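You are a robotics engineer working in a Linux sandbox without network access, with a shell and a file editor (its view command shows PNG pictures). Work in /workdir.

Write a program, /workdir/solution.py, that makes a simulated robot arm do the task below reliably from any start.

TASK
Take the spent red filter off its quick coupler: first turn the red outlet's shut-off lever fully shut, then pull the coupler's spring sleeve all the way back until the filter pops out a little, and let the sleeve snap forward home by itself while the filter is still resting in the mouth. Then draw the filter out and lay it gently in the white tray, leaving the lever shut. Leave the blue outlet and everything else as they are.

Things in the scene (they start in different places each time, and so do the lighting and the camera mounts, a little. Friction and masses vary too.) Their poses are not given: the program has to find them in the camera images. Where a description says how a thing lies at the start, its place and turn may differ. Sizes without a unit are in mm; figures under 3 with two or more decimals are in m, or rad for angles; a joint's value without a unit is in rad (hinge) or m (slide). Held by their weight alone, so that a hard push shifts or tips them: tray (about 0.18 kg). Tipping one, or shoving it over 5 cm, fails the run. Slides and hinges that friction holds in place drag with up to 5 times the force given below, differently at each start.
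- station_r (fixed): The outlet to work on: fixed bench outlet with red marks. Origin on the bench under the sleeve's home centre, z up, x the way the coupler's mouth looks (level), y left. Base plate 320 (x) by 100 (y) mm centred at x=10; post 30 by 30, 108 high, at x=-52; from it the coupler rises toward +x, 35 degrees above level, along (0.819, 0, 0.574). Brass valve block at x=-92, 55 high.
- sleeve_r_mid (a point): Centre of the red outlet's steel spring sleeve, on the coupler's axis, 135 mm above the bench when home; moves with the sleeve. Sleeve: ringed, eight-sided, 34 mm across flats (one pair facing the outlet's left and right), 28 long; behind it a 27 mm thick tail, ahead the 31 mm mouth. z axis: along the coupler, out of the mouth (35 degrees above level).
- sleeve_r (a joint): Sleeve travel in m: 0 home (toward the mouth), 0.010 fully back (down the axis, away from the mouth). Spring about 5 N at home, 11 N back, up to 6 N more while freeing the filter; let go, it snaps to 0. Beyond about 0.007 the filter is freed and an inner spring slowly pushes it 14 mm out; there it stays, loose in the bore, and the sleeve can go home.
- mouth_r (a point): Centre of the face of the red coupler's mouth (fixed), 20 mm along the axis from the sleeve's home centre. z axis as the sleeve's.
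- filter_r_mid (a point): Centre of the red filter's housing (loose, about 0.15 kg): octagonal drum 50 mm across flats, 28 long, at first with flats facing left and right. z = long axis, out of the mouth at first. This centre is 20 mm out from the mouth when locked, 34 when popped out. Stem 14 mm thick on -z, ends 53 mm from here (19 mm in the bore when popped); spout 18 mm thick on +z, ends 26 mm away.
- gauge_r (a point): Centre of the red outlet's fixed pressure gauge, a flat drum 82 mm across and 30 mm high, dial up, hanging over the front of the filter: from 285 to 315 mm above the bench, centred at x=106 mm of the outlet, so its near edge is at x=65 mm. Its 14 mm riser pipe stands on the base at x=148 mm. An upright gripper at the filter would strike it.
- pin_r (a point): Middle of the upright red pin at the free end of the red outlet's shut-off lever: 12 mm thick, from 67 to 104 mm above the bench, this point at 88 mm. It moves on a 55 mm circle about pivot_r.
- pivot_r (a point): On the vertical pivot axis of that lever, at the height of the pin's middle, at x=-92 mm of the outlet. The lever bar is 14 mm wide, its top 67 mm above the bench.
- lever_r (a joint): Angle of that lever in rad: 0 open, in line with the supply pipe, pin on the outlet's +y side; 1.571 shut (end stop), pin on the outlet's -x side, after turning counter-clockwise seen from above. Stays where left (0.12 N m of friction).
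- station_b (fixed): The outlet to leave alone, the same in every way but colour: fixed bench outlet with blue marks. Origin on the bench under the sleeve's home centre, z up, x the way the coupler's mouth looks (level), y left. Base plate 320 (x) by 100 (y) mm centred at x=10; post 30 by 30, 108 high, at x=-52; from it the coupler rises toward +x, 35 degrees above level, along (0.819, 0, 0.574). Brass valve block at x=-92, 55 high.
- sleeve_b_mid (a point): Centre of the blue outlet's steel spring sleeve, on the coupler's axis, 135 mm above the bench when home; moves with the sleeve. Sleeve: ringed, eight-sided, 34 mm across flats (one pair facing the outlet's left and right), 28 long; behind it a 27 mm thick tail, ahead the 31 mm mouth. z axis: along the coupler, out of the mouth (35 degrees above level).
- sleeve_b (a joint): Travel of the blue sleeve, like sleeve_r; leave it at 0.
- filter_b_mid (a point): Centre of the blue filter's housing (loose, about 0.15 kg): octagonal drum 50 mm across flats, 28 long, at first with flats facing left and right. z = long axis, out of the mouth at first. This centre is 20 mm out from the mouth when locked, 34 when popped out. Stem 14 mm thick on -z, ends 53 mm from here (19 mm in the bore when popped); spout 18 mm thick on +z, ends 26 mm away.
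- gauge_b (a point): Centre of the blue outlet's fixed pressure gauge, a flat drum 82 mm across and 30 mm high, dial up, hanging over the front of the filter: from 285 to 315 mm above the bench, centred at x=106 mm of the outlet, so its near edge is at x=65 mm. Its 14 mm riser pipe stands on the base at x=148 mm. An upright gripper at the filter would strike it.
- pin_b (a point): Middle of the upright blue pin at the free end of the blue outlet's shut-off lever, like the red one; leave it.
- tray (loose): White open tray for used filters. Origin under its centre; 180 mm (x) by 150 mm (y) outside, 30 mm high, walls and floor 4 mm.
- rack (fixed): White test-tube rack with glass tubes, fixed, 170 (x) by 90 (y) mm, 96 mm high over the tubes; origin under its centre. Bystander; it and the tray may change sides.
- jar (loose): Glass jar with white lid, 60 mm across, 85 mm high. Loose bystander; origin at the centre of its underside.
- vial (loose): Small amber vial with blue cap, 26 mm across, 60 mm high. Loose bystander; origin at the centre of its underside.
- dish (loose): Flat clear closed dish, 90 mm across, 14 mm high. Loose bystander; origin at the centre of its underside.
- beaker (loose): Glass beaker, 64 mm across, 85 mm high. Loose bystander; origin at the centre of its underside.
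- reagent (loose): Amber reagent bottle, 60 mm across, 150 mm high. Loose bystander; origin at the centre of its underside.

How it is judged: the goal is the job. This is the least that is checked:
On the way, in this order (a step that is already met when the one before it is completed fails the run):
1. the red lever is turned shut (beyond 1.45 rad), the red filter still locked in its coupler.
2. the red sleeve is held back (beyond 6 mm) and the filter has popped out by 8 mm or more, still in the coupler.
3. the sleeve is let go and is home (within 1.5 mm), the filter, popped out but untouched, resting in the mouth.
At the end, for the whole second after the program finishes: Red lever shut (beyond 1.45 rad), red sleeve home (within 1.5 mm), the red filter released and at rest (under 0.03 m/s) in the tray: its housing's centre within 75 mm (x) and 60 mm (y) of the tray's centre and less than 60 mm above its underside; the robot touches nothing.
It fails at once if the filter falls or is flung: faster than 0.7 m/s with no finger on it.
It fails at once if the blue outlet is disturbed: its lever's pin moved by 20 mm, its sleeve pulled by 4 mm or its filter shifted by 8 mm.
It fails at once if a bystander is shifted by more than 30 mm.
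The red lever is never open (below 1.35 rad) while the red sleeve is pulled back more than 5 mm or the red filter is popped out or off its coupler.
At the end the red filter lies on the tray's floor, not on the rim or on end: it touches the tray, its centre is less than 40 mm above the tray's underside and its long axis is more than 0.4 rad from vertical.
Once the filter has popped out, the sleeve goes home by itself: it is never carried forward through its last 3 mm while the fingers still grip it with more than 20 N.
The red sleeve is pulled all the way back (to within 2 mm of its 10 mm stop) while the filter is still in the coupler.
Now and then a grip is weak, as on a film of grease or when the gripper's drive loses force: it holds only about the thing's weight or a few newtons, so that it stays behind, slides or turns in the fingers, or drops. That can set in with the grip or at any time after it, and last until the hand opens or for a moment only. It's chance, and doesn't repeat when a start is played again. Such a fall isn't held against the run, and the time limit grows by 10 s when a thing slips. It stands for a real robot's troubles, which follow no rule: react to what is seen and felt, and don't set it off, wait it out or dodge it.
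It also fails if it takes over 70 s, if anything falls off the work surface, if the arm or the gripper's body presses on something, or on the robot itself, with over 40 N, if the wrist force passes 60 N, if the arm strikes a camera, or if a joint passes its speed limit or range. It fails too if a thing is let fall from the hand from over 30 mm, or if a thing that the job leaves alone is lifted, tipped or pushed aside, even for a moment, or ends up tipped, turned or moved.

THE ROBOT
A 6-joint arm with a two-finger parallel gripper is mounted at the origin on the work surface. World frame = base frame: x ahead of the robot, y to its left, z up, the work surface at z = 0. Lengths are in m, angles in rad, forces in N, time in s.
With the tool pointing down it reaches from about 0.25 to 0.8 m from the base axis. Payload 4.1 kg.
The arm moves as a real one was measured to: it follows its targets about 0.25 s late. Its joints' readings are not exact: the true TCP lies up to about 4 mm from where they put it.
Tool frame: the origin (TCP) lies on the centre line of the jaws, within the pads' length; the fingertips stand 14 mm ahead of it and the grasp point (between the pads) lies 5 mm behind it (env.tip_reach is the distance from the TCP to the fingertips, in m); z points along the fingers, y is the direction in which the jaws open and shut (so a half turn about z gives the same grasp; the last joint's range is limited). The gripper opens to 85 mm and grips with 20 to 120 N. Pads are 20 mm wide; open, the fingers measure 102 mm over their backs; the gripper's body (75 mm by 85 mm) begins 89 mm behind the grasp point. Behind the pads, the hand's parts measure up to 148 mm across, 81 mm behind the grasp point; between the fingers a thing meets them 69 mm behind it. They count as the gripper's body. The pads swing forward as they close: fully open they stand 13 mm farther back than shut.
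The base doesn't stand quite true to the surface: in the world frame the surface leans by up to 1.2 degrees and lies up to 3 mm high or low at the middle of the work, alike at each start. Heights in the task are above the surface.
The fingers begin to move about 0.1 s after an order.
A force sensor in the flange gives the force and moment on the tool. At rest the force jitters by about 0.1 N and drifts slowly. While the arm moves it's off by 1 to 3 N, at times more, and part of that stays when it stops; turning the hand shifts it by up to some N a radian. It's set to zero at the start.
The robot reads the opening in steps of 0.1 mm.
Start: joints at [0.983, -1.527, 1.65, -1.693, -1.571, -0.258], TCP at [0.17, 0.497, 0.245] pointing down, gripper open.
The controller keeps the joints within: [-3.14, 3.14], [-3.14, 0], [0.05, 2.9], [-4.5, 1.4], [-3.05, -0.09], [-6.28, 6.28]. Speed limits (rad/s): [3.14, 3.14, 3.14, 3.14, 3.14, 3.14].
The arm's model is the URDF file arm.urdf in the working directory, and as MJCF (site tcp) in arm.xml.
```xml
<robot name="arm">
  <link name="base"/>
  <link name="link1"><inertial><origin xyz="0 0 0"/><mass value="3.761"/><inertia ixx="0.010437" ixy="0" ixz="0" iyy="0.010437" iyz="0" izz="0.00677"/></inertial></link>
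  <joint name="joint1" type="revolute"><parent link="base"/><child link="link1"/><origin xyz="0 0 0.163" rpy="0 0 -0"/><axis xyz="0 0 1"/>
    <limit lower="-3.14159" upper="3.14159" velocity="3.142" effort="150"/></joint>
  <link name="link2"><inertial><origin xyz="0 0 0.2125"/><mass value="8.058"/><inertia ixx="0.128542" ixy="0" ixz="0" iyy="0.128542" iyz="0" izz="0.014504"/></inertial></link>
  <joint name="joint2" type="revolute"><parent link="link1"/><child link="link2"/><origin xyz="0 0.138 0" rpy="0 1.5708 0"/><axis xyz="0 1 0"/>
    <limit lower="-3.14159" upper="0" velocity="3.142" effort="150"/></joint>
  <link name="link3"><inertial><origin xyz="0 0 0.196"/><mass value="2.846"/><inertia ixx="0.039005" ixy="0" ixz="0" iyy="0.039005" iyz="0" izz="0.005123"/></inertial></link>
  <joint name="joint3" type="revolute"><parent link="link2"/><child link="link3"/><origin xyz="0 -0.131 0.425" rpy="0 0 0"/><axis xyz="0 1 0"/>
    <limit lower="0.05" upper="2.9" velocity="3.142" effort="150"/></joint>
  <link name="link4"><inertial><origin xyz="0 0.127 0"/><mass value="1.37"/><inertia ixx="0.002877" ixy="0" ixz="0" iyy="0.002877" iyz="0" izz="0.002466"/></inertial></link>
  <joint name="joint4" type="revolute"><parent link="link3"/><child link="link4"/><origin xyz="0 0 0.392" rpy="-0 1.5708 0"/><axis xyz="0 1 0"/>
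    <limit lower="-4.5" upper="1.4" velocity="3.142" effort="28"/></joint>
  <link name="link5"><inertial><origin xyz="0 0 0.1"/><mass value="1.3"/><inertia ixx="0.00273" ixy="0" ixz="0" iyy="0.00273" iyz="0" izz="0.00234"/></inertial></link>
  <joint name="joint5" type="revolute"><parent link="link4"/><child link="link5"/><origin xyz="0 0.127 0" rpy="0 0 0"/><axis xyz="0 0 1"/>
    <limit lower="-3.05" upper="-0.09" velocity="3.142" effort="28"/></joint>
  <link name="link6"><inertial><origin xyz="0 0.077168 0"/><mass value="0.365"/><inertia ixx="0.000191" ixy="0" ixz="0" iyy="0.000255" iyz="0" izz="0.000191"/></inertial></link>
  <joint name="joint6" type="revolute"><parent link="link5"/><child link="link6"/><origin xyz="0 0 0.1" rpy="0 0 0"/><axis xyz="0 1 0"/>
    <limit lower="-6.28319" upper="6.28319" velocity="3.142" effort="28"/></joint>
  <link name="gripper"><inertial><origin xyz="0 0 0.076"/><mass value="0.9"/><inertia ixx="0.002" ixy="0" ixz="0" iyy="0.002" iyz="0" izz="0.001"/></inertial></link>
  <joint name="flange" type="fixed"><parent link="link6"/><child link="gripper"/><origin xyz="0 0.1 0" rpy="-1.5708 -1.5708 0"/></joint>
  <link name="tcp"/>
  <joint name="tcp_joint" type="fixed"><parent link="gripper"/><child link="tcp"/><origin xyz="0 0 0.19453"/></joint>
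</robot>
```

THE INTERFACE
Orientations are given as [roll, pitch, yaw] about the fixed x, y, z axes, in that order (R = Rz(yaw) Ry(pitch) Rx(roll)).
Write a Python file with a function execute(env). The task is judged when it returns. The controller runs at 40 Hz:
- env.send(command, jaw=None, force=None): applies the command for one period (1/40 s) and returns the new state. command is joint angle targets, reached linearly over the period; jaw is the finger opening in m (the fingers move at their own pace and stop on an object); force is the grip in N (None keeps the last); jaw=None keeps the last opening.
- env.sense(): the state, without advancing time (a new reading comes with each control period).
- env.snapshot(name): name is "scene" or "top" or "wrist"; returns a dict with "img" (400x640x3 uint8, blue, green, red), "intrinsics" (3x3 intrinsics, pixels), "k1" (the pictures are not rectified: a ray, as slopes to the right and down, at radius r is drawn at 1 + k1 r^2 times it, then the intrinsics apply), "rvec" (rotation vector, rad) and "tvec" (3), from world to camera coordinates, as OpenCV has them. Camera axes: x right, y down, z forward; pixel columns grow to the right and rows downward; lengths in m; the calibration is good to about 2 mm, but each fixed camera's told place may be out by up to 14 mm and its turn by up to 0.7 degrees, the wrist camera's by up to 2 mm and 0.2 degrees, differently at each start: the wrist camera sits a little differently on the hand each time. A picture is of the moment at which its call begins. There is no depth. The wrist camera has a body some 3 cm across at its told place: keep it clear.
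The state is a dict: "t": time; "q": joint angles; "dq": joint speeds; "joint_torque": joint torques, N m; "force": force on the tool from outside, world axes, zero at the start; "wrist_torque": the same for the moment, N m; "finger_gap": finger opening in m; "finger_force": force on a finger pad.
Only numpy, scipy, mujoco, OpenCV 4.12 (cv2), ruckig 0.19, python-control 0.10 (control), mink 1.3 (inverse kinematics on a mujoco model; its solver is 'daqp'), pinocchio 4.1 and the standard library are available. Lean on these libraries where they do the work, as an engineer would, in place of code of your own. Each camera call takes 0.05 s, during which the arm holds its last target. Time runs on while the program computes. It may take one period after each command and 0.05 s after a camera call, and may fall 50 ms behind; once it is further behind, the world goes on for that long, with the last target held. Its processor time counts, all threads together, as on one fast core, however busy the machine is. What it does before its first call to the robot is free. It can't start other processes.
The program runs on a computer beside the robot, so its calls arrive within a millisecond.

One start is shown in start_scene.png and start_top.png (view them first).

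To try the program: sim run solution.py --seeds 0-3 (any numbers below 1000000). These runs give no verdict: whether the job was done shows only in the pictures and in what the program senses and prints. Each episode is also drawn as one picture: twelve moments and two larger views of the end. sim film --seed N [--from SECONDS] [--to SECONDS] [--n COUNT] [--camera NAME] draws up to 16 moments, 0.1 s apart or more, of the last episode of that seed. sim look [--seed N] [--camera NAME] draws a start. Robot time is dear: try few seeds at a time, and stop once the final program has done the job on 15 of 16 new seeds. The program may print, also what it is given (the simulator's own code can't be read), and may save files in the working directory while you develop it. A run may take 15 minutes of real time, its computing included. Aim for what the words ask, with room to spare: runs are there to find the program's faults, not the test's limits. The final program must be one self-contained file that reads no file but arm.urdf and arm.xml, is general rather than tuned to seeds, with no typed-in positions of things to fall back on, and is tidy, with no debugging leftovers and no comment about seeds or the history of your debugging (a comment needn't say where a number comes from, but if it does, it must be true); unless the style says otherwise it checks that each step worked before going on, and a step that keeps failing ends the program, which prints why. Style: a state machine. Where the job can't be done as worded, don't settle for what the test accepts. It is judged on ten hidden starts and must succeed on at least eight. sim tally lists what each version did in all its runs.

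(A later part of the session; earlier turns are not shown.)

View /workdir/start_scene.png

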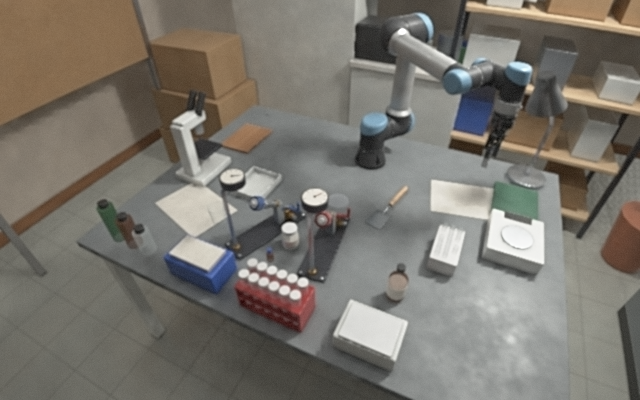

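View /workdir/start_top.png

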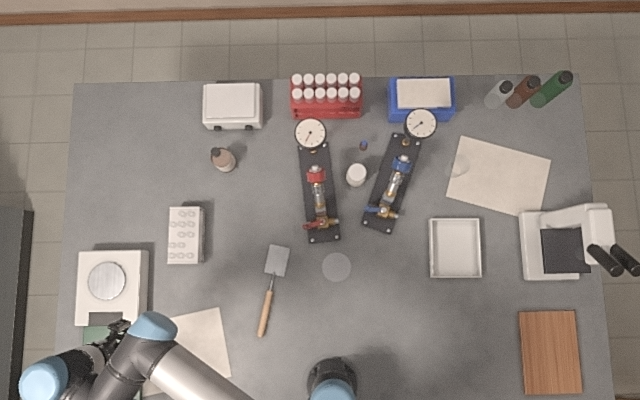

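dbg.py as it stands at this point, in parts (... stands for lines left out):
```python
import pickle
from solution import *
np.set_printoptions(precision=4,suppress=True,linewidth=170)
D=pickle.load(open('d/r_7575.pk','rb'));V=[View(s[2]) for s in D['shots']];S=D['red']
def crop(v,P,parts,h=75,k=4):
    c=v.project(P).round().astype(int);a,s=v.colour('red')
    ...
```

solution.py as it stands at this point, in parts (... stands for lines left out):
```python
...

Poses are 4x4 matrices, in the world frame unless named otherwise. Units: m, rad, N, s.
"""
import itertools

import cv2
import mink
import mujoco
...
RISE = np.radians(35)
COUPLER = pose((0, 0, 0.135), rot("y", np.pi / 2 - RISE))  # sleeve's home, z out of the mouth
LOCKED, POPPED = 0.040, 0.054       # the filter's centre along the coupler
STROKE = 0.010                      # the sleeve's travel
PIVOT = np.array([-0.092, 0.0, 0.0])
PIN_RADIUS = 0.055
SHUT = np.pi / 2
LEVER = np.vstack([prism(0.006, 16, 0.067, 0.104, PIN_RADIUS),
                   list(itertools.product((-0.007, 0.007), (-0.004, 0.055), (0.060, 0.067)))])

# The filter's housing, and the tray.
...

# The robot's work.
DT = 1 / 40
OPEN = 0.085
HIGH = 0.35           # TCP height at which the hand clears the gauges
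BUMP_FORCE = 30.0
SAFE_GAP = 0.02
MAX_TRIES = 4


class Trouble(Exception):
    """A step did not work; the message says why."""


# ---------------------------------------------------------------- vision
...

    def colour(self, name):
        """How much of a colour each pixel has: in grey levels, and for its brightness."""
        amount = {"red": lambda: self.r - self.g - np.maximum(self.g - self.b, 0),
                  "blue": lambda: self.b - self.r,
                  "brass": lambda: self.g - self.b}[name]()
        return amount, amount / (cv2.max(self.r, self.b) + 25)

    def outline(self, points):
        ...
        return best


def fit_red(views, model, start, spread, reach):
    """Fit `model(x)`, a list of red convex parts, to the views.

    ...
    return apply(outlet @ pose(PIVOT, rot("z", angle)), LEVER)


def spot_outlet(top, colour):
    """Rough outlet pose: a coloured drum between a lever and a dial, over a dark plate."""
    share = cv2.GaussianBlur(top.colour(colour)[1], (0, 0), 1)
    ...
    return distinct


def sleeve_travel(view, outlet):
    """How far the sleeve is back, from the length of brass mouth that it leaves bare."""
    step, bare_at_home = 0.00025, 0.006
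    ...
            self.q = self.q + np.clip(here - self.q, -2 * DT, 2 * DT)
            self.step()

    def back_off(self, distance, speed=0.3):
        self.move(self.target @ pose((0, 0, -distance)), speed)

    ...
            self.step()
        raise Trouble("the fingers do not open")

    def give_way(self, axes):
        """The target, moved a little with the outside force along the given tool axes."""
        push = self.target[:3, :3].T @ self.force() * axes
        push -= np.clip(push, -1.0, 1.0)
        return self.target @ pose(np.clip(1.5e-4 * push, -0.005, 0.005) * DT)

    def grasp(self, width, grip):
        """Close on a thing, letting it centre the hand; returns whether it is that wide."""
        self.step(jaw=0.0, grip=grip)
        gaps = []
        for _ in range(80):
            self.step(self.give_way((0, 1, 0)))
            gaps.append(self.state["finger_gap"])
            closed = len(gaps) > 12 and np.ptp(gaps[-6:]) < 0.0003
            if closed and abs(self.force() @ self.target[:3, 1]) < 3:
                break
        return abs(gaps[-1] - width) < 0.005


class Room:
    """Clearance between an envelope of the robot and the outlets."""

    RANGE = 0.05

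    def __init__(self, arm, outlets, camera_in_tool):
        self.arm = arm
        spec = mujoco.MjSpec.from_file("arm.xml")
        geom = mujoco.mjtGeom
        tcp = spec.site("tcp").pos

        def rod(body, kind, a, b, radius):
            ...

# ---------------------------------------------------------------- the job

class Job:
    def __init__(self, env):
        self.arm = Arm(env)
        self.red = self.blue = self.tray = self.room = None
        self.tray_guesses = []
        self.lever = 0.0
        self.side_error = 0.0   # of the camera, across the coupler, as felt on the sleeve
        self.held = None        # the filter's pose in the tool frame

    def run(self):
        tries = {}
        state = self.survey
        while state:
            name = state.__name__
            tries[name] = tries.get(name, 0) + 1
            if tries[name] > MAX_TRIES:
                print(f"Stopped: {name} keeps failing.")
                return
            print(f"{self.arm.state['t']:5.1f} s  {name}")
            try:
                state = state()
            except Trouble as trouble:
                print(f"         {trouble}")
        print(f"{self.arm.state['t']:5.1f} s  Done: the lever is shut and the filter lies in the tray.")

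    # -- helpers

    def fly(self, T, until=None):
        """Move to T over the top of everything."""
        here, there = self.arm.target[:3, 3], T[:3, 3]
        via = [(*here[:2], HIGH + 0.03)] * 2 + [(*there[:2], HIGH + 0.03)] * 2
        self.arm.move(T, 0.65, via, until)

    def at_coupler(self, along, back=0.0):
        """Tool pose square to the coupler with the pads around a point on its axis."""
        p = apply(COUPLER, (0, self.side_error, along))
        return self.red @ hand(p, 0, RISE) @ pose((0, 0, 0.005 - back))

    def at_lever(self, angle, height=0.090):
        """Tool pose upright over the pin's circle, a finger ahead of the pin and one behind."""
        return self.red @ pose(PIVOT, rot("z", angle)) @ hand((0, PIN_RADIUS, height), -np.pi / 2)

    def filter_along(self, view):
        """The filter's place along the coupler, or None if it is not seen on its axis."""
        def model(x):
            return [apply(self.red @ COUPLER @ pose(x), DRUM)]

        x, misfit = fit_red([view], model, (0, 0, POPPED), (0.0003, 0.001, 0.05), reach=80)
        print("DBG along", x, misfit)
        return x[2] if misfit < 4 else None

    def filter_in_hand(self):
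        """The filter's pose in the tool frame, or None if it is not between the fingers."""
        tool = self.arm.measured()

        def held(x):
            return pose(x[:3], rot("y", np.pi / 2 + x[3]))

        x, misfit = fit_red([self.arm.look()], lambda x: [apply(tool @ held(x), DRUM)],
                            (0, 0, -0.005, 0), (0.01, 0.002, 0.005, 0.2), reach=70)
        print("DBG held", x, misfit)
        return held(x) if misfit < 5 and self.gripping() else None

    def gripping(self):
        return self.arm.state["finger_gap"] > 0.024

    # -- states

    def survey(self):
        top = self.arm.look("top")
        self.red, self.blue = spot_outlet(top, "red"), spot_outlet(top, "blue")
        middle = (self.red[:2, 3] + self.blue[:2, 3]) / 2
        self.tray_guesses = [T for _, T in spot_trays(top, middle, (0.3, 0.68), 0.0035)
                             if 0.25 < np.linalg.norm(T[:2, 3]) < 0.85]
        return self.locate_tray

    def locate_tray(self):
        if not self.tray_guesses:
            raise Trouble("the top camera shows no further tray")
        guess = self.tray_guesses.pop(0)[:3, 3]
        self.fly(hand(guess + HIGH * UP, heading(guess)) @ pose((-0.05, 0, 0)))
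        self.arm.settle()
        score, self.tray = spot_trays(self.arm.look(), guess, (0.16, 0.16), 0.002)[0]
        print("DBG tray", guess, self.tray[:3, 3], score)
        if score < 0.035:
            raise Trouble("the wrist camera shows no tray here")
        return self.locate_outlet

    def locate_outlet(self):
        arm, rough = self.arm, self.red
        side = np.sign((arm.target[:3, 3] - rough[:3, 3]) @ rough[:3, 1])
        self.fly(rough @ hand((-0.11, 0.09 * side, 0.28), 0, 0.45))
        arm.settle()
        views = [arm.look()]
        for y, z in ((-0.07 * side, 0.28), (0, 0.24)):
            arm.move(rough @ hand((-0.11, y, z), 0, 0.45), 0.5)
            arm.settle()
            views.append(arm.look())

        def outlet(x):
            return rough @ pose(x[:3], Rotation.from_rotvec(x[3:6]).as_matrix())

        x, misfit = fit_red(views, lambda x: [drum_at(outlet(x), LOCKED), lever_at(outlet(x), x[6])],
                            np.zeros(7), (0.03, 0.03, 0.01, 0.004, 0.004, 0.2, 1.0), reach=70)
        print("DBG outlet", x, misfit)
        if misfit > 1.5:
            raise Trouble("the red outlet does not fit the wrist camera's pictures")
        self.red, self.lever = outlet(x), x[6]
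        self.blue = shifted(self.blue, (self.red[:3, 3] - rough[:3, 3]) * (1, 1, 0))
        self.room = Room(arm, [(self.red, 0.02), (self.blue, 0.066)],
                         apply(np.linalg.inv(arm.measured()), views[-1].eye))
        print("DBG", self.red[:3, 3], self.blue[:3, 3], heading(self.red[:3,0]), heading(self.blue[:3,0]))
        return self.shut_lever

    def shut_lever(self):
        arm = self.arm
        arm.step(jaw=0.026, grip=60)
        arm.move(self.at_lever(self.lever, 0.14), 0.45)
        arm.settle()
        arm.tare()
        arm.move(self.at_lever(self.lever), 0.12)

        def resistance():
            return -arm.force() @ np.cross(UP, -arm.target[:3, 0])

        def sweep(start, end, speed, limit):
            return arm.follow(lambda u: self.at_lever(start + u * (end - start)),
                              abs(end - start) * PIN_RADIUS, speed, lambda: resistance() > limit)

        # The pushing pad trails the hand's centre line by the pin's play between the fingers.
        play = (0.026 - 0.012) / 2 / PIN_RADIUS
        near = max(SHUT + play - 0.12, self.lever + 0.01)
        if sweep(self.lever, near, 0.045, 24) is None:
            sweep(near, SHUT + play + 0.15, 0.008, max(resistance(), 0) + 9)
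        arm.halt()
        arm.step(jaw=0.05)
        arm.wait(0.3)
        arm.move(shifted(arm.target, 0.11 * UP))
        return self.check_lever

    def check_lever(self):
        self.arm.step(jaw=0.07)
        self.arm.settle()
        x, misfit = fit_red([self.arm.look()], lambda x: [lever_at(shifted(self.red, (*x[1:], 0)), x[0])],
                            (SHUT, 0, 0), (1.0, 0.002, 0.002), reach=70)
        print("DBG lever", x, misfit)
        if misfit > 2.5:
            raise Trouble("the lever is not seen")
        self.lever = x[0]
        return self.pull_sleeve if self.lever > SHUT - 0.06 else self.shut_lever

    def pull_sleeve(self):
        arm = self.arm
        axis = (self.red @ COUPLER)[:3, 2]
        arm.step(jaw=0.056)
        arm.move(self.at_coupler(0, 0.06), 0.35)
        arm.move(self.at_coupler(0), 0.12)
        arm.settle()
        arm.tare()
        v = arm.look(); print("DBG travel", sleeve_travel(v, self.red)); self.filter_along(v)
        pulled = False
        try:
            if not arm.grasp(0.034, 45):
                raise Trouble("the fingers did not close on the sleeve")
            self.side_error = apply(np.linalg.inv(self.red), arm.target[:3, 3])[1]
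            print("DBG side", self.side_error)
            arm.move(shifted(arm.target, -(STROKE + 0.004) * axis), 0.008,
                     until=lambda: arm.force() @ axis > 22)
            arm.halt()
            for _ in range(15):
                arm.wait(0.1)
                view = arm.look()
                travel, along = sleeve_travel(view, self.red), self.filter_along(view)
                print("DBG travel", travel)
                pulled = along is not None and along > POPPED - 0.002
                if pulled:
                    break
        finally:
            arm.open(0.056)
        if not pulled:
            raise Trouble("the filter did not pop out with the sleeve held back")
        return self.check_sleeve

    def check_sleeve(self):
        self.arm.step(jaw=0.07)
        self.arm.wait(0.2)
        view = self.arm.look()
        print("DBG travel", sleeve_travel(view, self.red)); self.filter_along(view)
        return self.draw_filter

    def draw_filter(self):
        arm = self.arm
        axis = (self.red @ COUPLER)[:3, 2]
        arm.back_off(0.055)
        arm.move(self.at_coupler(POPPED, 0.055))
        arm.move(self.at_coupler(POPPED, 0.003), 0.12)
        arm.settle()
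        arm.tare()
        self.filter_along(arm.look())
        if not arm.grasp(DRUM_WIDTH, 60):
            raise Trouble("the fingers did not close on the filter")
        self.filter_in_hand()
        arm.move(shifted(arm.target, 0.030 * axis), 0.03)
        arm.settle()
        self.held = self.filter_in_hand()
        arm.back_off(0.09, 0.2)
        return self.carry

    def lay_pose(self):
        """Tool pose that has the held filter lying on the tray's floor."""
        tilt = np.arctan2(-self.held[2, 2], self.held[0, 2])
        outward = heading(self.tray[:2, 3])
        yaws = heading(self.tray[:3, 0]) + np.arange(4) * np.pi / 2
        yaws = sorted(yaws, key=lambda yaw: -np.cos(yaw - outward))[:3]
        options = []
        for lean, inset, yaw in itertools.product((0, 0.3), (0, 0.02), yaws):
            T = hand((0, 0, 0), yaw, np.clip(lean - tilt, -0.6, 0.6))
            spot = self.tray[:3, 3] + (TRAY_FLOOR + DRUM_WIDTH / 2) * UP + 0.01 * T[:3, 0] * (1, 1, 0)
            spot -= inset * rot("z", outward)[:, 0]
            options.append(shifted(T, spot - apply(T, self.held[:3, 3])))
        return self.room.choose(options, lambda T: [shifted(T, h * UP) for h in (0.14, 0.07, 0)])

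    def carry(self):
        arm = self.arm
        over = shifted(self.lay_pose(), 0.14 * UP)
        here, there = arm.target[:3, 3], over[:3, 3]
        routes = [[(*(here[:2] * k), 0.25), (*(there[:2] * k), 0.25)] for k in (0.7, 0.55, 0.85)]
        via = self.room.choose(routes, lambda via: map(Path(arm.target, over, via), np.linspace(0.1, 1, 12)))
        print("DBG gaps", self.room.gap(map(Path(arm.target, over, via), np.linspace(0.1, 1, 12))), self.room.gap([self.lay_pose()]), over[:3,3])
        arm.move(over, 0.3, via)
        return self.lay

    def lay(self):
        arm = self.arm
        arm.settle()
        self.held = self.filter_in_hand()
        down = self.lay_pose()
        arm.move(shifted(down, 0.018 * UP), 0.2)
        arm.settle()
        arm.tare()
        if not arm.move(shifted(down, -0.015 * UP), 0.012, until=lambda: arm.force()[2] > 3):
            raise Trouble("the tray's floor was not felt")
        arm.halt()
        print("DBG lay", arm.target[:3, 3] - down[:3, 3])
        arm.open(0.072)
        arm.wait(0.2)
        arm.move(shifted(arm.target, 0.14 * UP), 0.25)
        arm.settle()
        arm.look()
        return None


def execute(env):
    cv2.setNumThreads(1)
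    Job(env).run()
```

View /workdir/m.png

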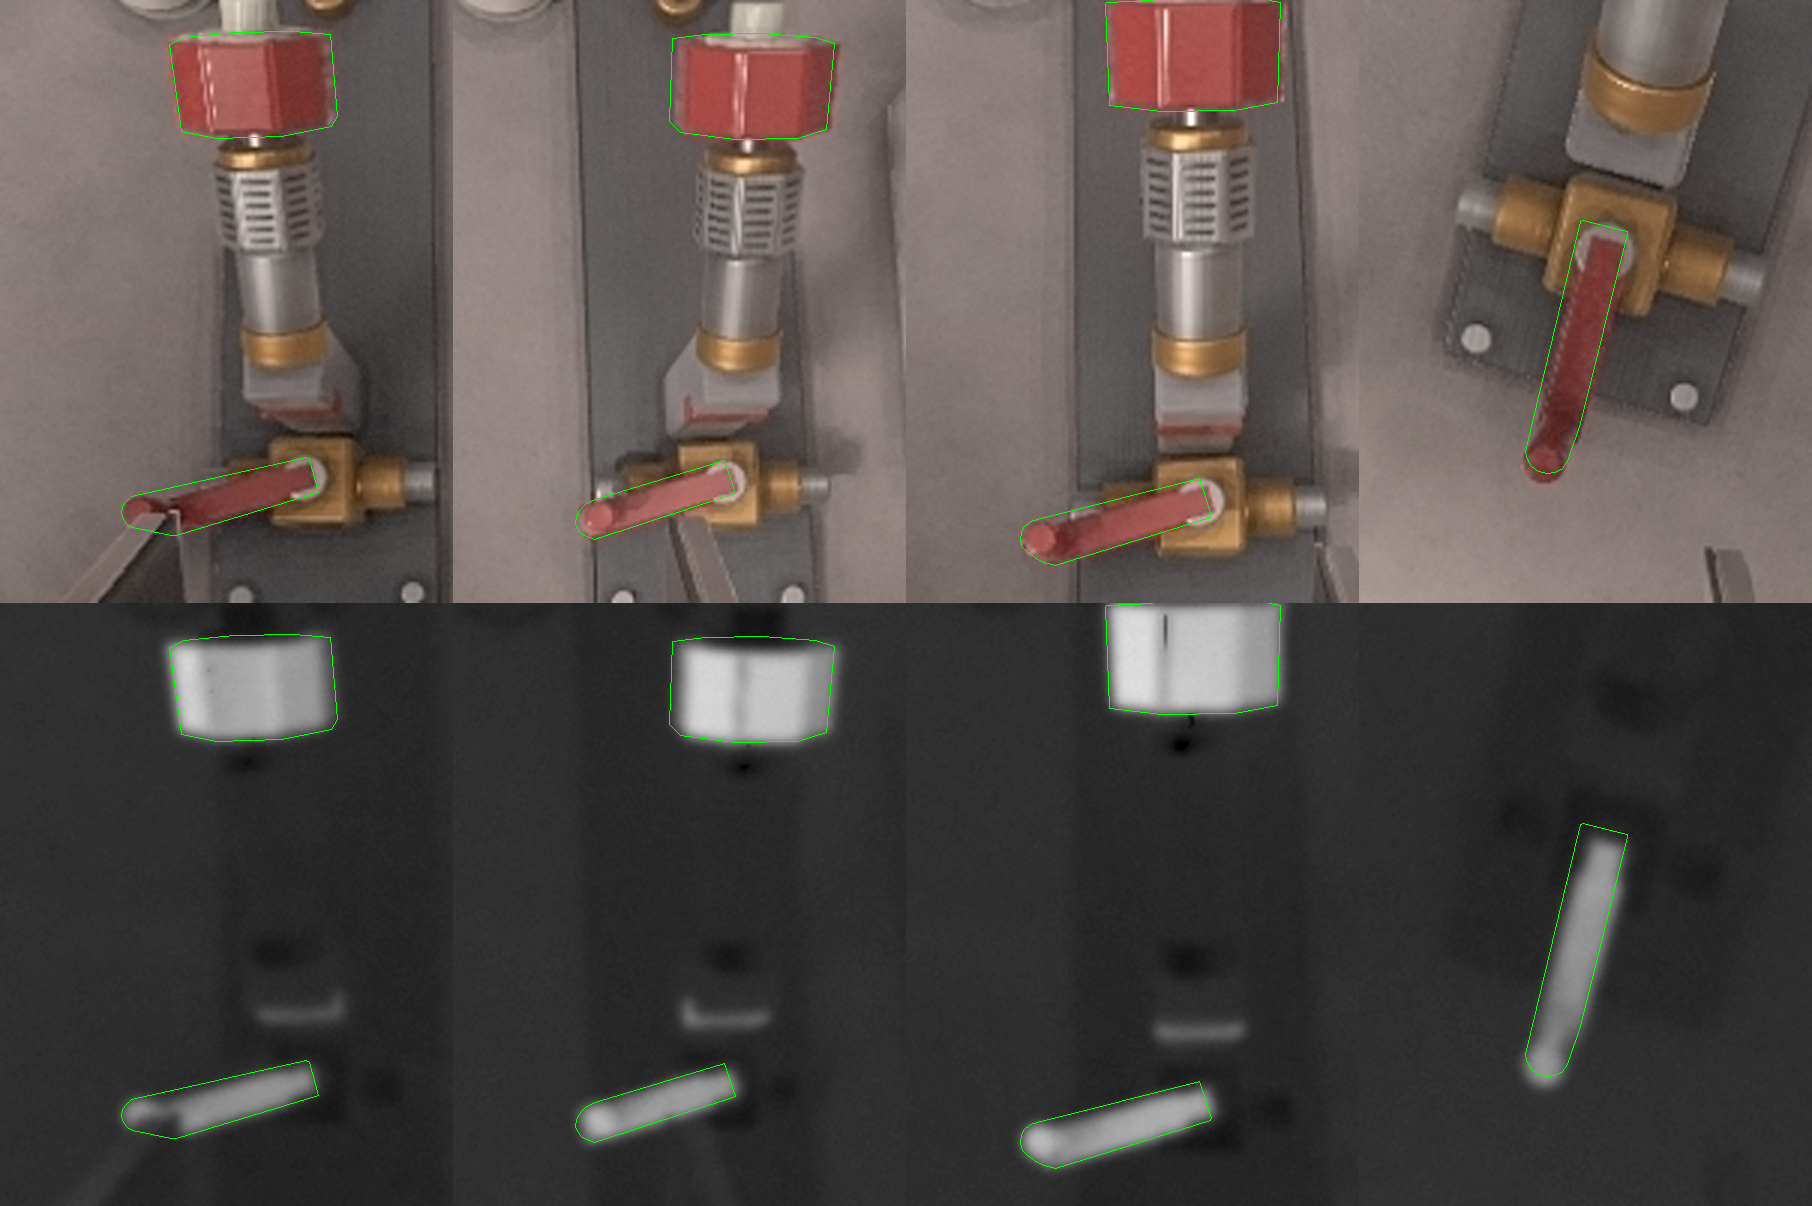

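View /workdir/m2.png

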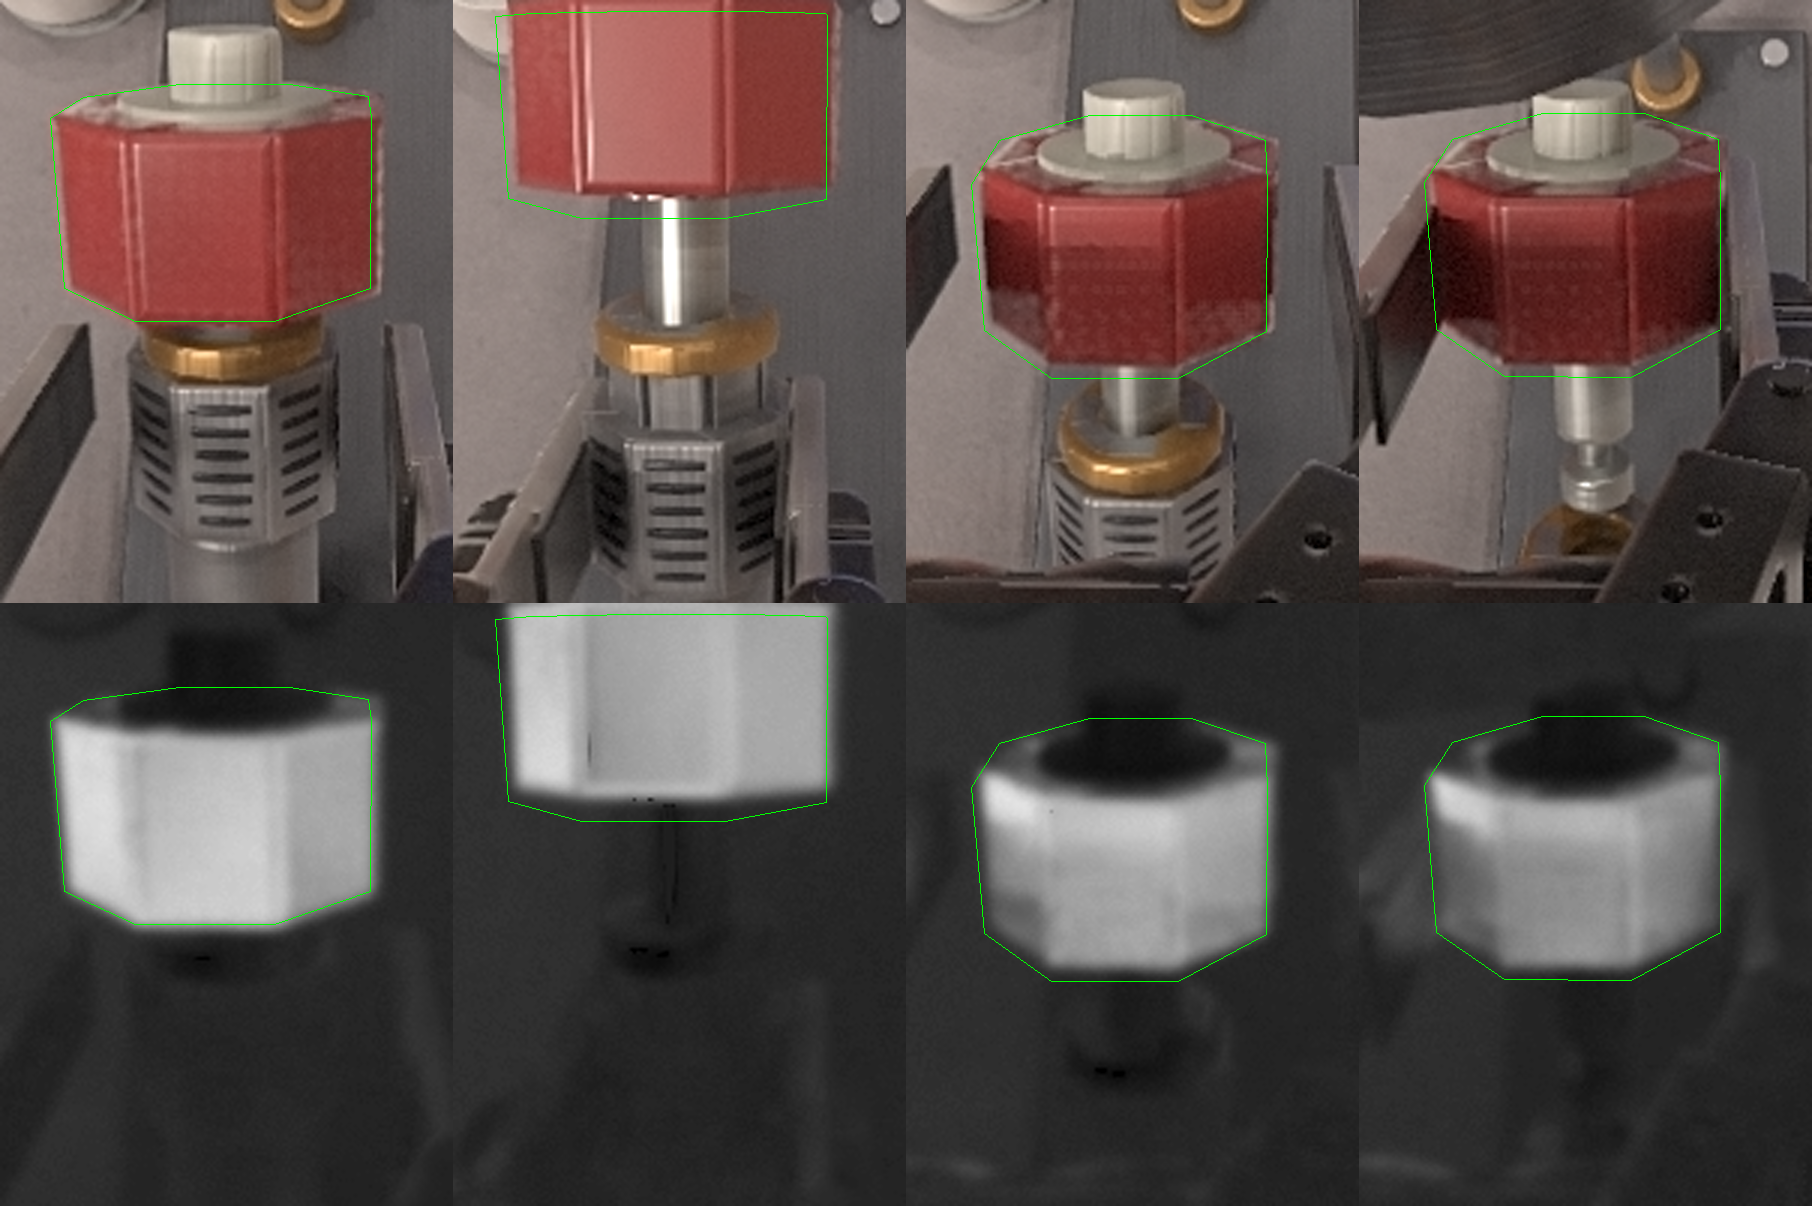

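```bash
cd /workdir; cat > edit1.py <<'E'
import re
s=open('solution.py').read()
def rep(a,b):
    global s
    assert s.count(a)==1,a
    s=s.replace(a,b)
def block(a,b,new):
    global s
    i=s.index(a);j=s.index(b,i);s=s[:i]+new+s[j:]
rep("(0.060, 0.067)","(0.064, 0.067)")
rep("BUMP_FORCE = 30.0","BUMP_FORCE = 35.0")
rep("OPEN = 0.085\n","")
rep("STROKE = 0.010 ","STEM_END = 0.053                    # from the filter's centre\nMOUTH = 0.020\nSTROKE = 0.010 ")
block("def fit_red","def spot_outlet",'''def fit_red(views, model, start, spread, reach=70):
    """Fit `model(x, eye)`, a list of red convex parts, to the views.

    `spread` is how far x may be expected to lie from `start`. Returns x and the mean
    misfit in pixels, which is infinite if a part is not seen.
    """
    start = np.array(start, float)
    seen = [[view.red_outline(part, reach) for part in model(start, view.eye)] for view in views]
    if any(found is None for parts in seen for found in parts):
        return start, np.inf

    def misfit(x):
        return np.concatenate([view.outline(part) - found for view, parts in zip(views, seen)
                               for part, found in zip(model(x, view.eye), parts)])

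    x = least_squares(lambda x: np.append(np.arcsinh(misfit(x)), 2 * (x - start) / spread),
                      start, x_scale=spread, max_nfev=25, ftol=1e-4).x
    return x, np.abs(misfit(x)).mean()


def drum_corners(T, eye):
    """Corners of the housing's faces that show red from `eye`; a grazed face looks pale."""
    sight = T[:3, :3].T @ (eye - T[:3, 3])
    sight /= np.linalg.norm(sight)
    if abs(sight[2]) > 0.7:
        return apply(T, DRUM)
    facing = DRUM[:, :2] @ sight[:2] / np.linalg.norm(sight[:2]) / (DRUM_WIDTH / 2)
    return apply(T, DRUM[facing > -0.1])


def lever_corners(outlet, angle):
    return apply(outlet @ pose(PIVOT, rot("z", angle)), LEVER)


def lying(x):
    """Pose of a filter on one of its flats, from its centre, its heading and its dip."""
    return pose(x[:3], rot("z", x[3]) @ rot("y", np.pi / 2 + x[4]))


def fit_lying(views, centre, reach):
    """Pose parameters (see `lying`) of a loose filter near `centre`."""
    fits = [fit_red(views, lambda x, eye: [drum_corners(lying(x), eye)], (*centre, yaw, 0),
                    (0.05, 0.05, 0.01, 2.0, 0.15), reach) for yaw in np.arange(4) * np.pi / 4]
    x, misfit = min(fits, key=lambda fit: fit[1])
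    print("DBG lying", x, [round(f[1], 2) for f in fits])
    if misfit > 2.5:
        raise Trouble("the wrist camera does not show the filter where expected")
    return x


''')
block("def sleeve_travel","# ------",'''def spot_new_red(before, now, ignore):
    """Where a fixed camera shows a red patch on the bench that is new, or None."""
    old = cv2.dilate((before.colour("red")[1] > 0.2).astype(np.uint8), np.ones((3, 3)))
    new = ((now.colour("red")[1] > 0.25) & (old == 0)).astype(np.uint8)
    cv2.fillConvexPoly(new, cv2.convexHull(now.project(ignore).astype(np.int32)), 0)
    new = cv2.morphologyEx(new, cv2.MORPH_OPEN, np.ones((3, 3)))
    _, _, stats, centres = cv2.connectedComponentsWithStats(new)
    if len(stats) < 2 or stats[1:, 4].max() < 25:
        return None
    return now.at_height(centres[1 + stats[1:, 4].argmax()], DRUM_WIDTH / 2)


def sleeve_travel(view, home, outlet):
    """How far the sleeve's rings lie behind their place in the view `home`."""
    step, margin = 0.0002, 0.004

    def rings(picture, start, end):
        along, across = np.meshgrid(np.arange(start, end, step), np.linspace(-0.003, 0.003, 7))
        flat = apply(outlet @ COUPLER, np.dstack([np.full_like(along, -0.017), across, along]))
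        line = np.log(picture.sample(picture.g, flat).mean(0, keepdims=True) + 10)
        return line - cv2.blur(line, (21, 1))

    match = cv2.matchTemplate(rings(view, -0.014 - STROKE - margin, 0.014 + margin),
                              rings(home, -0.014, 0.014), cv2.TM_CCOEFF_NORMED)
    return STROKE + margin - step * match.argmax()


''')
rep(''',
                  "brass": lambda: self.g - self.b}[name]()''','}[name]()')
block('        amount = {"red"','        return amount','''        if name == "red":
            amount = self.r - self.g - np.maximum(self.g - self.b, 0)
        else:
            amount = self.b - self.r
''')
block("    def give_way","class Room",'''    def grasp(self, width, grip):
        """Close slowly on a thing and let it centre the hand; returns whether it is that wide."""
        jaw = min(self.state["finger_gap"], width + 0.014)
        self.step(jaw=jaw, grip=20)
        for _ in range(100):
            sideways = abs(self.force() @ self.target[:3, 1])
            if sideways < 8:
                jaw -= 0.025 * DT
            self.step(self.yielded() if np.linalg.norm(self.force()) > 3 else None, jaw=jaw)
            if jaw < width - 0.005:
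                break
        self.step(jaw=0.0, grip=grip)
        self.wait(0.2)
        for _ in range(12):
            self.step(self.yielded())
        return abs(self.state["finger_gap"] - width) < 0.006

    def yielded(self):
        """The target, moved to where outside forces have pushed the hand."""
        return pose(self.measured()[:3, 3], self.target[:3, :3])


''')
rep("    def back_off(self","    def rise(self, height):\n        self.move(shifted(self.target, height * UP), 0.35)\n\n    def back_off(self")
block("class Job","def execute",'''class Job:
    """The state machine. A state returns the next one, or raises Trouble."""

    def __init__(self, env):
        self.arm = Arm(env)
        self.park = pose((*self.arm.target[:2, 3], HIGH), self.arm.target[:3, :3])
        self.first_views = {}
        self.tray_guesses = []
        self.red = self.blue = self.tray = self.room = None
        self.lever = 0.0
        self.side_error = 0.0    # of the camera, across the coupler, as felt on the sleeve
        self.sleeve_home = None  # a close view of the sleeve before it was touched
        self.loose = None        # where the filter lies, as parameters of `lying`
        self.held = None         # the filter's pose in the tool frame

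    def run(self):
        # Where to go on after trouble; any other state is simply tried again.
        fallback = {self.shut_lever: self.check_lever, self.check_sleeve: self.pull_sleeve,
                    self.check_tray: self.find_filter, self.pick_filter: self.find_filter}
        tries = Counter()
        state, reason = self.survey, "its result does not last"
        while state:
            tries[state] += 1
            if tries[state] > MAX_TRIES:
                print(f"Stopped: {state.__name__} keeps failing ({reason}).")
                return
            print(f"{self.arm.state['t']:5.1f} s  {state.__name__}")
            try:
                state = state()
            except Trouble as trouble:
                print(f"         {trouble}")
                state, reason = trouble.go_to or fallback.get(state, state), trouble
        print(f"{self.arm.state['t']:5.1f} s  Done: the lever is shut and the filter lies in the tray.")

    # -- poses and measurements

    def fly(self, T):
        """Move to T over the top of everything."""
        here, there = self.arm.target[:3, 3], T[:3, 3]
        via = [(*here[:2], HIGH + 0.03)] * 2 + [(*there[:2], HIGH + 0.03)] * 2
        self.arm.move(T, 0.65, via)

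    def at_coupler(self, along, back=0.0):
        """Tool pose square to the coupler with the pads around a point on its axis."""
        p = apply(COUPLER, (0, self.side_error, along))
        return self.red @ hand(p, 0, RISE) @ pose((0, 0, 0.005 - back))

    def at_lever(self, angle, height=0.090):
        """Upright tool pose astride the pin, the pushing pad touching it at this lever angle."""
        return self.red @ pose(PIVOT, rot("z", angle)) @ hand((-PIN_PLAY, PIN_RADIUS, height), -np.pi / 2)

    def lay_pose(self):
        """Tool pose that has the held filter lying lengthwise on the tray's floor."""
        dip = np.arctan2(-self.held[2, 2], self.held[0, 2])
        yaws = heading(self.tray[:3, 0]) + np.array([0, np.pi])
        yaws = sorted(yaws, key=lambda yaw: -np.cos(yaw - heading(self.tray[:2, 3])))
        options = []
        for yaw, lean, x, y in itertools.product(yaws, (0, 0.3), (0, -0.018), (0, 0.015, -0.015)):
            T = hand((0, 0, 0), yaw, np.clip(lean + dip, -0.6, 0.6))
            spot = self.tray[:3, 3] + rot("z", yaw) @ (x, y, TRAY_FLOOR + DRUM_WIDTH / 2)
            options.append(shifted(T, spot - apply(T, self.held[:3, 3])))
        return self.room.choose(options, lambda T: [shifted(T, h * UP) for h in (HOVER, HOVER / 2, 0)])

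    def filter_along(self, view):
        """The filter's place along the coupler, or None if it is not seen on its axis."""
        x, misfit = fit_red([view], lambda x, eye: [drum_corners(self.red @ COUPLER @ pose(x), eye)],
                            (0, 0, POPPED), (0.0003, 0.001, 0.05))
        print("DBG along", x, misfit)
        return x[2] if misfit < 4 else None

    def gripping(self):
        return self.arm.state["finger_gap"] > 0.024

    def check_hold(self):
        """Update the filter's pose in the hand from a picture; it must still be there."""
        tool = self.arm.measured()

        def held(x):
            return self.held @ pose(x[:3], rot("y", x[3]))

        x, misfit = fit_red([self.arm.look()], lambda x, eye: [drum_corners(tool @ held(x), eye)],
                            np.zeros(4), (0.003, 0.002, 0.005, 0.05))
        print("DBG held", x, misfit, self.arm.state["finger_force"])
        if misfit > 8 or not self.gripping():
            raise Trouble("the filter is no longer in the hand", self.find_filter)
        if abs(x[3]) > 0.2 or np.linalg.norm(x[[0, 2]]) > 0.006:
            self.held = held(x)

    def in_tray(self, x):
        """Whether a filter lies low in the tray with both ends inside the walls."""
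        ends = apply(np.linalg.inv(self.tray) @ lying(x), [(0, 0, -STEM_END), (0, 0, STEM_END)])
        return np.all(np.abs(ends[:, :2]) < TRAY_HALF + 0.003) and abs(x[4]) < 0.8

    # -- states

    def survey(self):
        self.first_views = {name: self.arm.look(name) for name in ("top", "scene")}
        top = self.first_views["top"]
        self.red, self.blue = spot_outlet(top, "red"), spot_outlet(top, "blue")
        middle = (self.red[:2, 3] + self.blue[:2, 3]) / 2
        self.tray_guesses = [T for _, T in spot_trays(top, middle, (0.3, 0.68), 0.0035)
                             if 0.25 < np.linalg.norm(T[:2, 3]) < 0.85]
        return self.locate_tray

    def locate_tray(self):
        if not self.tray_guesses:
            raise Trouble("the top camera shows no further tray")
        guess = self.tray_guesses.pop(0)[:3, 3]
        self.fly(hand(guess + HIGH * UP, heading(guess)) @ pose((-0.05, 0, 0)))
        self.arm.settle()
        score, self.tray = spot_trays(self.arm.look(), guess, (0.16, 0.16), 0.002)[0]
        print("DBG tray", guess, self.tray[:3, 3], score)
        if score < 0.03:
            raise Trouble("the wrist camera shows no tray here")
        return self.locate_outlet

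    def locate_outlet(self):
        arm, rough = self.arm, self.red
        side = np.sign((arm.target[:3, 3] - rough[:3, 3]) @ rough[:3, 1])
        self.fly(rough @ hand((-0.12, 0.07 * side, 0.28), 0, 0.38))
        arm.settle()
        views = [arm.look()]
        for y, z in ((-0.07 * side, 0.28), (0, 0.24)):
            arm.move(rough @ hand((-0.12, y, z), 0, 0.40), 0.5)
            arm.settle()
            views.append(arm.look())

        def outlet(x):
            return rough @ pose(x[:3], Rotation.from_rotvec(x[3:6]).as_matrix())

        def parts(x, eye):
            T = outlet(x)
            return [drum_corners(T @ COUPLER @ pose((0, 0, LOCKED)), eye), lever_corners(T, x[6])]

        x, misfit = fit_red(views, parts, np.zeros(7), (0.05, 0.05, 0.02, 0.005, 0.005, 0.3, 1.0))
        print("DBG outlet", x, misfit)
        if misfit < 5:
            self.red, self.lever = outlet(x), x[6]
            self.blue = shifted(self.blue, (self.red[:3, 3] - rough[:3, 3]) * (1, 1, 0))
        if misfit > 1.8:
            raise Trouble("the red outlet does not fit the wrist camera's pictures")
        self.room = Room(arm, [(self.red, MOUTH), (self.blue, 0.066)],
                         apply(np.linalg.inv(arm.measured()), views[-1].eye))
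        print("DBG", self.red[:3, 3], self.blue[:3, 3], heading(self.red[:3,0]), heading(self.blue[:3,0]))
        return self.shut_lever

    def shut_lever(self):
        arm = self.arm

        def resistance():
            return arm.force() @ np.cross(UP, arm.target[:3, 0])

        def push(start, end, speed, limit):
            return arm.follow(lambda u: self.at_lever(start + u * (end - start)),
                              (end - start) * PIN_RADIUS, speed, lambda: resistance() > limit)

        start, near = self.lever - PIN_PLAY / PIN_RADIUS, SHUT - 0.08
        arm.step(jaw=0.012 + 2 * PIN_PLAY, grip=60)
        arm.move(self.at_lever(start, 0.135), 0.5)
        try:
            arm.move(self.at_lever(start), 0.12)
            arm.wait(0.2)
            arm.tare()
            if push(start, near, 0.045, 26) is None:
                push(near, SHUT + 0.22, 0.008, max(resistance(), 0) + 8)
            print("DBG lever force", resistance(), heading(self.red[:3, :3].T @ arm.measured()[:3, 0]))
            arm.halt()
        finally:
            arm.open(0.056)
            arm.rise(0.11)
        return self.check_lever

    def check_lever(self):
        self.arm.settle()
        x, misfit = fit_red([self.arm.look()],
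                            lambda x, eye: [lever_corners(shifted(self.red, (*x[1:], 0)), x[0])],
                            (SHUT, 0, 0), (1.0, 0.004, 0.004), reach=100)
        print("DBG lever", x, misfit)
        if misfit > 2.5:
            raise Trouble("the lever is not seen")
        self.lever = x[0]
        if self.lever < SHUT - 0.07:
            raise Trouble(f"the lever stands at {self.lever:.2f} rad", self.shut_lever)
        return self.pull_sleeve

    def pull_sleeve(self):
        arm = self.arm
        axis = (self.red @ COUPLER)[:3, 2]
        if self.sleeve_home is None:
            arm.move(self.at_coupler(0, 0.06), 0.4)
        arm.move(self.at_coupler(0), 0.14)
        arm.settle()
        arm.tare()
        self.sleeve_home = self.sleeve_home or arm.look()
        self.filter_along(self.sleeve_home) # DBG
        try:
            if not arm.grasp(0.034, 45):
                raise Trouble("the fingers did not close on the sleeve")
            self.side_error = apply(np.linalg.inv(self.red), arm.target[:3, 3])[1]
            print("DBG side", self.side_error)
            if not arm.move(shifted(arm.target, -(STROKE + 0.008) * axis), 0.008,
                            until=lambda: arm.force() @ axis > 21):
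                raise Trouble("the sleeve slipped before its end stop")
            arm.step(shifted(arm.target, 0.002 * axis))  # the target's lead over the hand
            self.await_pop()
        finally:
            arm.open(0.062)
        return self.check_sleeve

    def await_pop(self):
        for _ in range(12):
            self.arm.wait(0.1)
            view = self.arm.look()
            travel = sleeve_travel(view, self.sleeve_home, self.red)
            print("DBG travel", travel)
            if travel < STROKE - 0.002:
                raise Trouble("the sleeve is not held all the way back")
            if (self.filter_along(view) or 0) > POPPED - 0.003:
                return
        raise Trouble("the filter did not pop out")

    def check_sleeve(self):
        self.arm.wait(0.35)
        view = self.arm.look()
        print("DBG travel", sleeve_travel(view, self.sleeve_home, self.red))
        if sleeve_travel(view, self.sleeve_home, self.red) > 0.0015:
            raise Trouble("the sleeve did not snap home")
        if (self.filter_along(view) or 0) < POPPED - 0.004:
            raise Trouble("the filter is not resting popped out in the mouth")
        self.arm.step(jaw=0.072)
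        self.arm.back_off(0.055)
        self.arm.move(self.at_coupler(POPPED, 0.055))
        return self.grasp_filter

    def grasp_filter(self):
        arm = self.arm
        arm.open(0.072)
        arm.move(self.at_coupler(POPPED, 0.002), 0.14)
        arm.settle()
        along = self.filter_along(arm.look())
        if along is None:
            raise Trouble("the filter is not in the mouth", self.find_filter)
        if abs(along - POPPED) > 0.003:
            arm.move(self.at_coupler(along, 0.002), 0.05)
            arm.settle()
        arm.tare()
        if not arm.grasp(DRUM_WIDTH, 60):
            raise Trouble("the fingers did not close on the filter")
        self.held = pose((0, 0, -0.003), rot("y", np.pi / 2))
        return self.draw_filter

    def draw_filter(self):
        """Draw in stages, so that a filter that stays behind is noticed while the bore holds it."""
        arm = self.arm
        axis = (self.red @ COUPLER)[:3, 2]
        start = arm.target
        first = self.filter_along(arm.look()) or POPPED
        for drawn in (0.009, 0.032):
            arm.move(shifted(start, drawn * axis), 0.04)
            arm.settle()
            along = self.filter_along(arm.look())
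            if along is None or not self.gripping():
                break
            if along - first < drawn - 0.004 and along - STEM_END < MOUTH + 0.002:
                arm.move(shifted(arm.target, (first - along) * axis), 0.03)
                arm.settle()
                raise Trouble("the filter stayed behind in the fingers", self.grasp_filter)
        arm.back_off(0.09, 0.2)
        return self.carry

    def carry(self):
        """Swing round behind the outlets, clear of the gauges, to over the tray."""
        arm = self.arm
        self.check_hold()
        over = shifted(self.lay_pose(), HOVER * UP)
        here, there = arm.target[:3, 3], over[:3, 3]
        routes = [[(*(here[:2] * k), z), (*(there[:2] * k), z)]
                  for z in (0.25, 0.5) for k in (0.7, 0.55, 0.85)]
        via = self.room.choose(routes, lambda via: map(Path(arm.target, over, via), np.linspace(0.1, 1, 12)))
        print("DBG gaps", self.room.gap(map(Path(arm.target, over, via), np.linspace(0.1, 1, 12))), self.room.gap([self.lay_pose()]), over[:3,3], over[2,2])
        arm.move(over, 0.3, via)
        return self.lay

    def lay(self):
        arm = self.arm
        self.check_hold()
        down = self.lay_pose()
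        if not arm.move(shifted(down, 0.022 * UP), 0.2, until=lambda: not self.gripping()):
            arm.settle()
        self.check_hold()
        arm.tare()
        if not arm.move(shifted(down, -0.035 * UP), 0.014,
                        until=lambda: arm.force()[2] > 5 or not self.gripping()):
            raise Trouble("the tray's floor was not felt")
        arm.halt()
        print("DBG lay", arm.target[:3, 3] - down[:3, 3])
        self.loose = np.append(apply(arm.target, self.held[:3, 3]), (0, 0))
        arm.open(0.072)
        arm.wait(0.2)
        arm.rise(HOVER)
        return self.check_tray

    def check_tray(self):
        self.arm.settle()
        if not self.in_tray(fit_lying([self.arm.look()], self.loose[:3], reach=100)):
            raise Trouble("the filter does not lie well in the tray")
        return None

    def find_filter(self):
        """Find a lost filter: roughly with the arm out of the way, then from above."""
        arm = self.arm
        arm.open(0.074)
        arm.back_off(0.06)
        arm.rise(max(HIGH - arm.target[2, 3], 0))
        self.fly(self.park)
        lever = np.vstack([lever_corners(shifted(self.red, (x, y, 0)), SHUT)
                           for x in (-0.02, 0.02) for y in (-0.02, 0.02)])
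        spots = (spot_new_red(before, arm.look(name), lever) for name, before in self.first_views.items())
        spot = next((p for p in spots if p is not None), None)
        print("DBG spot", spot)
        if spot is None:
            raise Trouble("the fixed cameras do not show the filter")
        views = []
        for y in (0.07, -0.07):
            self.fly(pose((*spot[:2], 0), rot("z", heading(spot))) @ hand((-0.15, y, HIGH), 0, 0.3))
            arm.settle()
            views.append(arm.look())
        self.loose = fit_lying(views, spot, reach=45)
        return None if self.in_tray(self.loose) else self.pick_filter

    def pick_filter(self):
        arm = self.arm

        def grasps(x):
            outward = np.cos(x[3] - heading(x[:2])) > 0
            for roll, lean, flip in itertools.product((0, 0.3, -0.3), (0, 0.3, -0.3, 0.6, -0.6), (False, True)):
                frame = pose(x[:3], rot("z", x[3] + np.pi * (flip == outward)) @ rot("x", roll))
                yield frame @ hand((0, 0, 0), 0, lean) @ pose((0, 0, -0.008 if roll else -0.001))

        def approach(T):
            return [T @ pose((0, 0, -back)) for back in (0.2, 0.15, 0.1, 0.05, 0)]

        grasp = self.room.choose(list(grasps(self.loose)), approach)
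        print("DBG pick", grasp[:3, 2], grasp[:3, 0], self.room.gap(approach(grasp)))
        self.fly(grasp @ pose((0, 0, -0.2)))
        arm.settle()
        views = [arm.look()]
        arm.move(grasp @ pose((0, 0, -0.07)))
        arm.settle()
        seen = fit_lying(views + [arm.look()], self.loose[:3], reach=70)
        grasp = shifted(grasp, np.append(seen[:2] - self.loose[:2], 0))
        arm.tare()
        if arm.move(grasp, 0.04, until=lambda: np.linalg.norm(arm.force()) > 8):
            arm.halt()
            raise Trouble("something is in the fingers' way")
        arm.settle()
        if not arm.grasp(DRUM_WIDTH, 60):
            raise Trouble("the fingers did not close on the filter")
        axis = arm.target[:3, :3].T @ lying(seen)[:3, 2]
        axis *= np.sign(axis[0])
        self.held = pose((0, 0, 0.001), rot("y", np.arctan2(axis[0], axis[2])))
        arm.move(shifted(arm.target, 0.01 * UP), 0.05)
        arm.back_off(0.19, 0.2)
        return self.carry


''')
rep('''    """A step did not work; the message says why."""
''','''    """A step did not work: why, and optionally the state to go on from."""

    def __init__(self, why, go_to=None):
        super().__init__(why)
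        self.go_to = go_to
''')
rep("import itertools\n","import itertools\nfrom collections import Counter\n")
rep("BUMP_FORCE =","HOVER = 0.15          # of the filter, over its place in the tray\nPIN_PLAY = 0.009      # between the lever's pin and each finger\nBUMP_FORCE =")
open('solution.py','w').write(s)
E
python3 edit1.py; cat > t1.py <<'E'
import pickle,glob
from solution import *
np.set_printoptions(precision=4,suppress=True,linewidth=170)
D=pickle.load(open('d/r_7575.pk','rb'));V=[View(s[2]) for s in D['shots']]
rough=spot_outlet(V[0],'red')
def outlet(x): return rough @ pose(x[:3], Rotation.from_rotvec(x[3:6]).as_matrix())
def parts(x, eye):
    T = outlet(x);return [drum_corners(T @ COUPLER @ pose((0, 0, LOCKED)), eye), lever_corners(T, x[6])]
for vs in (V[3:5],V[2:5]):
    x,m=fit_red(vs, parts, np.zeros(7), (0.05, 0.05, 0.02, 0.005, 0.005, 0.3, 1.0));print(x,m)
S=outlet(x)
print(fit_red([V[5]],lambda x, eye: [lever_corners(shifted(S, (*x[1:], 0)), x[0])],(SHUT, 0, 0), (1.0, 0.004, 0.004), reach=100))
j=Job.__new__(Job);j.red=S
for i in range(6,13): j.filter_along(V[i]);print(sleeve_travel(V[i],V[6],S))
m=mujoco.MjModel.from_xml_path('arm.xml');d=mujoco.MjData(m)
def fk(q):
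    d.qpos[:]=q;mujoco.mj_kinematics(m,d);x=d.site('tcp');return pose(x.xpos,x.xmat.reshape(3,3))
H=pose((0, 0, -0.003), rot("y", np.pi / 2))
for i in range(11,15):
    tool=fk(D['shots'][i][1]['q'])
    print(fit_red([V[i]],lambda x, eye: [drum_corners(tool @ H@pose(x[:3], rot("y", x[3])), eye)],np.zeros(4), (0.003, 0.002, 0.005, 0.05)))
fit_lying([V[15]],(.556,-.43,.02),100)
E
python3 t1.py
```

```text
[ 0.0197 -0.0174 -0.0113  0.0005  0.0027  0.0053  0.3372] 0.9038382516399135
[ 0.0191 -0.0169 -0.0096  0.0017  0.0022  0.0088  0.3212] 0.9682273408103534
(array([ 1.6052, -0.0046, -0.0024]), np.float64(1.1815245635618263))
DBG along [-0.     -0.0008  0.0398] 0.6253451573192558
0.0
DBG along [-0.     -0.0007  0.0398] 0.7243626972938385
0.0
DBG along [ 0.0001 -0.0011  0.0561] 1.0513887005485478
0.0102
DBG along [ 0.0001 -0.001   0.0565] 1.1188812937847947
-0.0005999999999999998
DBG along [ 0.0001 -0.0017  0.0566] 2.2078776653860612
0.0022000000000000006
DBG along [ 0.     -0.0009  0.0566] 1.6651586402967027
0.0023999999999999994
DBG along [ 0.     -0.0007  0.0865] 2.978825096363181
0.006
(array([-0.0029, -0.0035,  0.0016, -0.0086]), np.float64(1.1176603437640007))
(array([-0.0006, -0.0029,  0.0028, -0.0169]), np.float64(2.407973446654552))
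(array([-0.0035, -0.0035,  0.0009,  0.0116]), np.float64(0.7912749083790127))
(array([-0.003 , -0.0039,  0.0013, -0.0014]), np.float64(2.3981601039997225))
DBG lying [ 0.558  -0.4367  0.008   1.7508  0.03  ] [np.float64(5.26), np.float64(5.17), np.float64(0.34), np.float64(0.34)]
```

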